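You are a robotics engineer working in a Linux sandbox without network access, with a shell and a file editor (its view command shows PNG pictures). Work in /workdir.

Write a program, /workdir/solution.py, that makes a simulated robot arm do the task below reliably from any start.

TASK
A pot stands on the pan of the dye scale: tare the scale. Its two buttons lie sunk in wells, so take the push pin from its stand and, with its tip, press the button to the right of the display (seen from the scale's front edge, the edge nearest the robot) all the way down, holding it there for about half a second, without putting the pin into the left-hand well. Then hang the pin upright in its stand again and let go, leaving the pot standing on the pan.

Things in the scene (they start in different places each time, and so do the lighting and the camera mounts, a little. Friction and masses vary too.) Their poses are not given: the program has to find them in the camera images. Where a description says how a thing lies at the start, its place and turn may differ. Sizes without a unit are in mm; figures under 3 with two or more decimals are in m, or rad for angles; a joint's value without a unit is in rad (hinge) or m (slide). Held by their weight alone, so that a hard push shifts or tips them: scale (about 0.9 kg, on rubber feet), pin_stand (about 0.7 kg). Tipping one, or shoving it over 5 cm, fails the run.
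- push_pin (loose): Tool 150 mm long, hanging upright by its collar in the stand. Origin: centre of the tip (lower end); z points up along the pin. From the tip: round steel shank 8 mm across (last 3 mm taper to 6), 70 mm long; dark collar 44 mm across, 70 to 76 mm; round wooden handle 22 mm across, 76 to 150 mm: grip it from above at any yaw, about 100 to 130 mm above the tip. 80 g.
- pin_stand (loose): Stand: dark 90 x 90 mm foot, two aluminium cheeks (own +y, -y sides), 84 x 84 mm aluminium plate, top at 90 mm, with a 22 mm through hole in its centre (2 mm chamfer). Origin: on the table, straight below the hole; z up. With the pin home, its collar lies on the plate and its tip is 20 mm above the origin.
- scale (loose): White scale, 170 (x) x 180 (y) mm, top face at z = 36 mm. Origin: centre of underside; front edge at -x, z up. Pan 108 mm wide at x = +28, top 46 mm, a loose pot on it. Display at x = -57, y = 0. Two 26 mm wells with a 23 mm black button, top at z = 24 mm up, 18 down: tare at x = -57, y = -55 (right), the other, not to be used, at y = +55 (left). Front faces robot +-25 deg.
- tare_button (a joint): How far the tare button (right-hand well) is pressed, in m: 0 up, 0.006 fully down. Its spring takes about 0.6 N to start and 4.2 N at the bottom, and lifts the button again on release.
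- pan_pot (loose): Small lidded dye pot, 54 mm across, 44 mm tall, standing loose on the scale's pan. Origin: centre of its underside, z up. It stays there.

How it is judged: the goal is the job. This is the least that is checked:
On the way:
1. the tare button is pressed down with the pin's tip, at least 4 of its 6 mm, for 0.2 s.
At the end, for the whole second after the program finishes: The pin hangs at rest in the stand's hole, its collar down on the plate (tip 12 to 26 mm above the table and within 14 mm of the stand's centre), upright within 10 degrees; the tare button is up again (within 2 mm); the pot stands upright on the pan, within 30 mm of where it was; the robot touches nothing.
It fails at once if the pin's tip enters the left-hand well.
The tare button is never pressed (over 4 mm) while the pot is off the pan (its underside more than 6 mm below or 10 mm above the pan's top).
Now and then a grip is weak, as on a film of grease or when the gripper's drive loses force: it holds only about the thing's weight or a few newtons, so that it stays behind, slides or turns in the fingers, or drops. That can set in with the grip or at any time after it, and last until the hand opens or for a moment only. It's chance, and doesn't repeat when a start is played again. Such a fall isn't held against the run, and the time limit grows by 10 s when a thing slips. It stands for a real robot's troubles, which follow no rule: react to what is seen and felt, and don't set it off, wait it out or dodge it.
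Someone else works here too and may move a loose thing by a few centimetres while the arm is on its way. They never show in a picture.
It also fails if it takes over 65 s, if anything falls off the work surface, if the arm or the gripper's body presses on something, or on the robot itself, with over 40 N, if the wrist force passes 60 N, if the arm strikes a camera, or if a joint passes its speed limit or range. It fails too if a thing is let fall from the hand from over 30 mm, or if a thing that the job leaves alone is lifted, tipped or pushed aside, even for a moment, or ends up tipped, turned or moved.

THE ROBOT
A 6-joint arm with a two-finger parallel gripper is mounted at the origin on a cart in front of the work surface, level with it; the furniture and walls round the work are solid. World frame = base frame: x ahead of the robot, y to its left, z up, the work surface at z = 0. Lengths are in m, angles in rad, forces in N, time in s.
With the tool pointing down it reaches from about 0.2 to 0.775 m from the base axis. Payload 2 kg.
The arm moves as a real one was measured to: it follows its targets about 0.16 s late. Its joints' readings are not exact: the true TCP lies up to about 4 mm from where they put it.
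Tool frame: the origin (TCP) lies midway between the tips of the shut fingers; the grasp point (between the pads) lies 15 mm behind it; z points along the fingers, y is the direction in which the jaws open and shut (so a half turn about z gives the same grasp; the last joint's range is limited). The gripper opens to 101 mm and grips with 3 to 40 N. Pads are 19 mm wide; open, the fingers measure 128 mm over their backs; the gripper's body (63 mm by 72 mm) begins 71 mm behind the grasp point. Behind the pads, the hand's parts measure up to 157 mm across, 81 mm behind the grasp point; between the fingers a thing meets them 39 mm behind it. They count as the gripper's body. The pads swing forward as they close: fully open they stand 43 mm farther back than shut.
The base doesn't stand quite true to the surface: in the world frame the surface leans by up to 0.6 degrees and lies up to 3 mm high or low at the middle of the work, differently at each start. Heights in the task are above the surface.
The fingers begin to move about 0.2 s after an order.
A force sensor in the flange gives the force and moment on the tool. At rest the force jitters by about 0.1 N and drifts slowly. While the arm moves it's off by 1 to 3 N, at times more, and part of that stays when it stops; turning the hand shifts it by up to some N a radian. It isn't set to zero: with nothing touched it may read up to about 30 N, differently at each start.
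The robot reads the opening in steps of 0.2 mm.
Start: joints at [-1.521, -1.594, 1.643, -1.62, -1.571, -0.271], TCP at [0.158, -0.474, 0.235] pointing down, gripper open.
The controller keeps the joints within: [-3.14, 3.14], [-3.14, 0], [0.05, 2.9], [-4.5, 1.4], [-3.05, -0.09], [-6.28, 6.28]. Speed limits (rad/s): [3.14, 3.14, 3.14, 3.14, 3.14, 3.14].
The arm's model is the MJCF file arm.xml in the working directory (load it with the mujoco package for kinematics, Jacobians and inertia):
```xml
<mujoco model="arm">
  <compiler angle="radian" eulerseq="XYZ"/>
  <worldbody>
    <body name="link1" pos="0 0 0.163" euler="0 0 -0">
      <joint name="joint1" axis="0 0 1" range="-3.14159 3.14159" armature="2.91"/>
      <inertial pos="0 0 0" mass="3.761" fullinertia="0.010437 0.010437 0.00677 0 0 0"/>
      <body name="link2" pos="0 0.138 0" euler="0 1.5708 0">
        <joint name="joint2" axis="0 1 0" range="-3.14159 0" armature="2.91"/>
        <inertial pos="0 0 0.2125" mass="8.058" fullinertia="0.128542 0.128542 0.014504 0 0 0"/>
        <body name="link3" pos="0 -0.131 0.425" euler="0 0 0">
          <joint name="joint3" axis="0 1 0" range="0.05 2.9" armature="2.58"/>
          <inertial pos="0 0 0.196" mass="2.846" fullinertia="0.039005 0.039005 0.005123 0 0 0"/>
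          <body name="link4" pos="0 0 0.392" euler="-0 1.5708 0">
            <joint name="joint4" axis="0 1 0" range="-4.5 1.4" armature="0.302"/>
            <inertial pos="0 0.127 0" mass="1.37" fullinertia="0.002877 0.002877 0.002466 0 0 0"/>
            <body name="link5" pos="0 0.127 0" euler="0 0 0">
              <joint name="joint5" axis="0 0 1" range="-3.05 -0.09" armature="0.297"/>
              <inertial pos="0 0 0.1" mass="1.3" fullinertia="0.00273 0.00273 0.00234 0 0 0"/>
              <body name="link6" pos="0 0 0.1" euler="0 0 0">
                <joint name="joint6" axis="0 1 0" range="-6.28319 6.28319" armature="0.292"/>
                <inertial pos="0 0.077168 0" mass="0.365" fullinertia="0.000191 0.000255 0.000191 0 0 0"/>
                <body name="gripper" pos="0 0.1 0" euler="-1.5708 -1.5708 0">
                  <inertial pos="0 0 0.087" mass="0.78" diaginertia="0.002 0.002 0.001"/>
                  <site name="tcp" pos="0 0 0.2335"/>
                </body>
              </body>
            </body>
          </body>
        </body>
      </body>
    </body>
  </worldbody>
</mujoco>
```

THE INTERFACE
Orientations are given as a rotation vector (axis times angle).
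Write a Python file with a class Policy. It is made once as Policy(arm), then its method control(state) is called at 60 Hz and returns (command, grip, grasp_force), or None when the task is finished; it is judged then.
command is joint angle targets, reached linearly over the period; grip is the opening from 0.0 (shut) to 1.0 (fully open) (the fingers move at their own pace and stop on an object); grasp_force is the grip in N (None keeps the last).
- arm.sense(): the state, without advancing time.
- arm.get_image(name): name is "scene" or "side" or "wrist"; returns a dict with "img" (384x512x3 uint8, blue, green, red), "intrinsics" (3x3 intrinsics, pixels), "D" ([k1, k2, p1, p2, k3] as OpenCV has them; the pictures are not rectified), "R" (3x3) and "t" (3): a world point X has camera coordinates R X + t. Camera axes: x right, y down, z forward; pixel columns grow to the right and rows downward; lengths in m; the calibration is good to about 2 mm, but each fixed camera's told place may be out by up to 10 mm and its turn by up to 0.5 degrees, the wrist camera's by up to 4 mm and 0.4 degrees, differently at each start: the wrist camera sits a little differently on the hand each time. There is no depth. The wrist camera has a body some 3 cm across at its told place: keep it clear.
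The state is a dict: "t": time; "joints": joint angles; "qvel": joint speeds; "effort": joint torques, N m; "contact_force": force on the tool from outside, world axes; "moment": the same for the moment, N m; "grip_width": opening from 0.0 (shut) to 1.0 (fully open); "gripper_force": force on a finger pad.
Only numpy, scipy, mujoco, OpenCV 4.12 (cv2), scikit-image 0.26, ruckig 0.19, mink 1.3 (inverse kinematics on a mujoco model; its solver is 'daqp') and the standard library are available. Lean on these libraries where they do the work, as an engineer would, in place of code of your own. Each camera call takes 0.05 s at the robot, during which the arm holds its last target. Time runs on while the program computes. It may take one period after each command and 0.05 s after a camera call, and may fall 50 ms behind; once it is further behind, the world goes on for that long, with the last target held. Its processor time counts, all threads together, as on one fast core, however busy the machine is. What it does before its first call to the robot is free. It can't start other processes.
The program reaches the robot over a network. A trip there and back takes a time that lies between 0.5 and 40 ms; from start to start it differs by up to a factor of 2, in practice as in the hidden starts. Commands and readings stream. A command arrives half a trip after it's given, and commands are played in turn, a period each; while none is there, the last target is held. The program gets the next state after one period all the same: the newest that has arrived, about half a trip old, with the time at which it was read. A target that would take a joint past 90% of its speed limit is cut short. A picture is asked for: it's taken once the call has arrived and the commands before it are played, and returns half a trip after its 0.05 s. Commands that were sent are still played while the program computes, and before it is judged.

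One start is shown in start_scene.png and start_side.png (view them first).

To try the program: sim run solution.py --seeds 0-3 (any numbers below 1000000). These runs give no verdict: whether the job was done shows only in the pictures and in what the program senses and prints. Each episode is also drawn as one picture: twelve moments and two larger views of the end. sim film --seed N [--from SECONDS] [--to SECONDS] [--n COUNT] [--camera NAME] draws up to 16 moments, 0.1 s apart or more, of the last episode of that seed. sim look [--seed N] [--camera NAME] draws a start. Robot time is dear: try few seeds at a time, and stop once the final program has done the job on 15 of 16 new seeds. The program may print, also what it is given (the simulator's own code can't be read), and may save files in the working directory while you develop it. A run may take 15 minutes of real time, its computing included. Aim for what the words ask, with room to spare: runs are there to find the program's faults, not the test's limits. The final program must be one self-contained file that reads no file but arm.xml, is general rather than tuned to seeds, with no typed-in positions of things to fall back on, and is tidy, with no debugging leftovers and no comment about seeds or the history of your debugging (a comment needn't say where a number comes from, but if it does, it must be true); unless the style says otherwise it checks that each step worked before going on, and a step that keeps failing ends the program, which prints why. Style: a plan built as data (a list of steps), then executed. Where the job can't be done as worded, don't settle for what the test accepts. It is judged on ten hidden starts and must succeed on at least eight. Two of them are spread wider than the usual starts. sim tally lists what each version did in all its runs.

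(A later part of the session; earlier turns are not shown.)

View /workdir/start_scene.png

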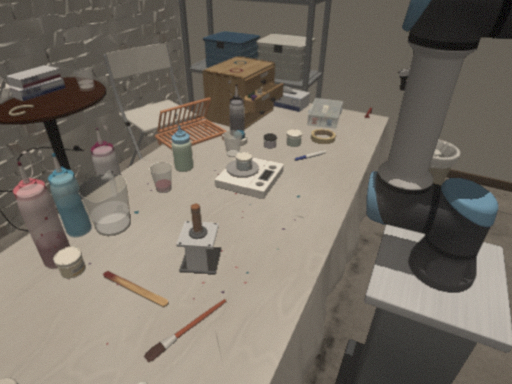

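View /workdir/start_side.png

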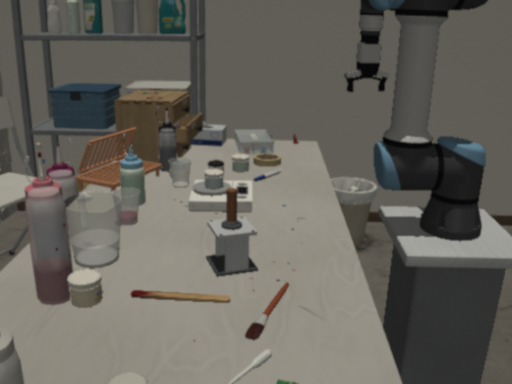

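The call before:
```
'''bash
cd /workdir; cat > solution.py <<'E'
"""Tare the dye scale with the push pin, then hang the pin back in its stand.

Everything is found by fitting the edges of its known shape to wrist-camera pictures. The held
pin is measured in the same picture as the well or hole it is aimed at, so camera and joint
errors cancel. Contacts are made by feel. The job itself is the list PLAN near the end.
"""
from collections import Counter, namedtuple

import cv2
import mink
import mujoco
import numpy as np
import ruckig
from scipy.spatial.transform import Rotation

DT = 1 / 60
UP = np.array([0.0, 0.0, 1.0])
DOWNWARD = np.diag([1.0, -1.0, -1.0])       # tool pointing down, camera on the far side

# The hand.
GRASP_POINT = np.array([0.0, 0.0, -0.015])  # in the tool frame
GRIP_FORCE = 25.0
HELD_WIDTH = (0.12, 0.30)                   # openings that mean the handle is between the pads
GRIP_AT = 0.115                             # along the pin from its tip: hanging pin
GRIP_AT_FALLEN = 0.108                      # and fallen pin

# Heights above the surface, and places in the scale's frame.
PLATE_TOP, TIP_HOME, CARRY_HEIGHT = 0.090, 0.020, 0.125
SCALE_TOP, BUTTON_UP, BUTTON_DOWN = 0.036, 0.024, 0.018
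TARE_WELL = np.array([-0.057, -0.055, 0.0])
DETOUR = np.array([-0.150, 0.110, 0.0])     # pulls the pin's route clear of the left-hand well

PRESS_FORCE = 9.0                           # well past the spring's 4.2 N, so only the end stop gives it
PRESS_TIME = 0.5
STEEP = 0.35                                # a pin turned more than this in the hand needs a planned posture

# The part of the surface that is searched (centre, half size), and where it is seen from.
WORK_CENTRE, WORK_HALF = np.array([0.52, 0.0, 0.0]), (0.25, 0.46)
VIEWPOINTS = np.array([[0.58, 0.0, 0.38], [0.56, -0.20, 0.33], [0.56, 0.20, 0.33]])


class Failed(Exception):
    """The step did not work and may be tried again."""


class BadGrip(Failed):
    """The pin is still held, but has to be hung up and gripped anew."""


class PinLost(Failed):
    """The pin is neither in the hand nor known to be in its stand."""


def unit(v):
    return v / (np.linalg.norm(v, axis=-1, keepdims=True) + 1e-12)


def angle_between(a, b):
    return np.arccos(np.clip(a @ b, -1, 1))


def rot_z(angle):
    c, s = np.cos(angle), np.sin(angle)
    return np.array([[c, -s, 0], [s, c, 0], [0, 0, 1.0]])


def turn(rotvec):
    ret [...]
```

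View /workdir/m.png

```text
over [0.5277 0.2788 0.0041 2.6883] [-0.0004 -0.0008  0.0196] 0.05867291799999996
over [0.5253 0.2721 0.0047 2.694 ] [-0.0005  0.0004  0.0198] 0.061367999000000006
over [0.5294 0.2744 0.0039 2.6837] [-0.0005 -0.0005  0.0197] 0.05821909699999994
around [0.529  0.2745 0.0035 2.6882] [-0.0009 -0.0004  0.019 ] 0.05832148699999995
gripped [-0.001   0.0013  0.1158 -0.0146] 0.62 [-0.0026  0.0013  0.1008] 0.375 
lift [-0.0014  0.0015  0.1168 -0.0055] 0.66 [-0.0021  0.0015  0.1018] 0.015 
out [-0.0011  0.0014  0.1161 -0.0116] 0.66 [-0.0024  0.0014  0.1011] 0.015 
scale [-0.0023  0.0015  0.1176  0.0026] 0.69 [-0.002   0.0015  0.1026] 0.014 
hover [-0.0009  0.0012  0.1152 -0.0173] 0.64 [-0.0029  0.0012  0.1002] 0.015 
pressed [-0.0015  0.0012  0.1164 -0.0151] 0.65 [-0.0033  0.0012  0.1014] 0.014 
empty [-0.0024  0.0015  0.118   0.0048] 0.68 [-0.0018  0.0015  0.103 ] 0.014 [0.5296 0.2745 0.004  2.6862]
emptyhover [-0.0013  0.0013  0.1165 -0.0095] 0.66 [-0.0024  0.0013  0.1015] 0.014 [0.5297 0.2744 0.0038 2.6849]
fallen [ 0.5095  0.01    0.0072 -0.0276 -0.1436] 0.8642857142857143 0.1257222549999999
fallen [ 0.5082  0.0103  0.0093 -0.0362 -0.1569] 0.8811188811188811 0.12447646300000015
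fallen [ 0.5072  0.0104  0.0097 -0.0306 -0.1938] 0.9779411764705882 0.1242802329999999
two [ 0.508   0.0105  0.0124 -0.031  -0.176 ]
over [0.5888 0.0821 0.0079 0.3286] [-0.0001 -0.0005  0.0199] 0.06199317099999968
over [0.5906 0.0817 0.008  0.3303] [-0.0004  0.0001  0.0199] 0.05855542700000038
over [0.5898 0.0829 0.0077 0.3293] [-0.0005 -0.0002  0.0196] 0.0622330609999997
around [0.5897 0.0831 0.0072 0.3314] [-0.0008 -0.0003  0.019 ] 0.06229711199999999
gripped [-0.0015 -0.0004  0.1173 -0.0053] 0.71 [-0.0021 -0.0004  0.1023] 0.017 
lift [-0.0012 -0.0004  0.1171  0.0001] 0.63 [-0.0011 -0.0004  0.1021] 0.017 
out [-0.0012 -0.0005  0.1169 -0.0092] 0.72 [-0.0022 -0.0005  0.1019] 0.016 
scale [-0.0011 -0.0006  0.1167 -0.0072] 0.77 [-0.002  -0.0006  0.1016] 0.016 
hover [-0.0013 -0.0006  0.117  -0.007 ] 0.72 [-0.0021 -0.0006  0.102 ] 0.017 
pressed [-0.0016 -0.0005  0.1172 -0.0148] 0.69 [-0.0033 -0.0005  0.1022] 0.017 
empty [-0.0013 -0.0004  0.117  -0.0076] 0.71 [-0.0022 -0.0004  0.102 ] 0.016 [0.59   0.0831 0.0076 0.3309]
emptyhover [-0.0017 -0.0005  0.1177 -0.0011] 0.75 [-0.0018 -0.0005  0.1027] 0.016 [0.5898 0.0828 0.0075 0.3299]
fallen [ 0.5004  0.1842  0.0147  0.0024 -0.1439] 0.8785714285714286 0.482803546
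fallen [ 0.4989  0.1844  0.0172  0.0081 -0.1923] 0.9790209790209791 0.25125369
fallen [ 0.4981  0.183   0.0163  0.0031 -0.1777] 0.875 0.24828762799999993
two [ 0.4989  0.1844  0.0185  0.0073 -0.1788]
over [ 0.5258 -0.1497  0.0085  2.9754] [ 0.0001 -0.0003  0.0196] 0.06268055299999986
over [ 0.524  -0.151   0.0096  2.9743] [-0.0001  0.0005  0.0197] 0.06113378999999952
over [ 0.5253 -0.1513  0.0083  2.9741] [-0.0005  0.0001  0.0197] 0.06351538299999948
around [ 0.5254 -0.1512  0.0085  2.9753] [-0.0008  0.      0.0193] 0.062571932
gripped [ 0.      0.0015  0.1155 -0.0224] 0.66 [-0.0026  0.0015  0.1004] 0.016 
lift [-0.      0.0015  0.1159 -0.0128] 0.63 [-0.0015  0.0015  0.1009] 0.015 
out [-0.0002  0.0015  0.1159 -0.0173] 0.67 [-0.0022  0.0015  0.1009] 0.016 
scale [-0.0004  0.0016  0.1157 -0.0097] 0.76 [-0.0015  0.0016  0.1007] 0.017 
hover [ 0.0001  0.0015  0.1155 -0.0212] 0.69 [-0.0023  0.0015  0.1004] 0.016 
pressed [-0.0001  0.0015  0.1158 -0.0228] 0.7 [-0.0027  0.0015  0.1007] 0.016 
empty [-0.0006  0.0017  0.1165 -0.0107] 0.71 [-0.0019  0.0017  0.1015] 0.015 [ 0.5255 -0.1512  0.0085  2.9775]
emptyhover [-0.0002  0.0016  0.1159 -0.0167] 0.68 [-0.0021  0.0016  0.1009] 0.016 [ 0.5253 -0.1514  0.0079  2.9743]
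fallen [ 0.507  -0.2451  0.0158  0.0664 -0.1328] 0.9071428571428571 0.13402015499999997
fallen [ 0.506  -0.2453  0.0186  0.068  -0.181 ] 0.8857142857142857 0.13224065499999949
fallen [ 0.5052 -0.2454  0.0179  0.0767 -0.2015] 0.9632352941176471 0.1330790939999993
two [ 0.5059 -0.2453  0.0196  0.0746 -0.1842]
```

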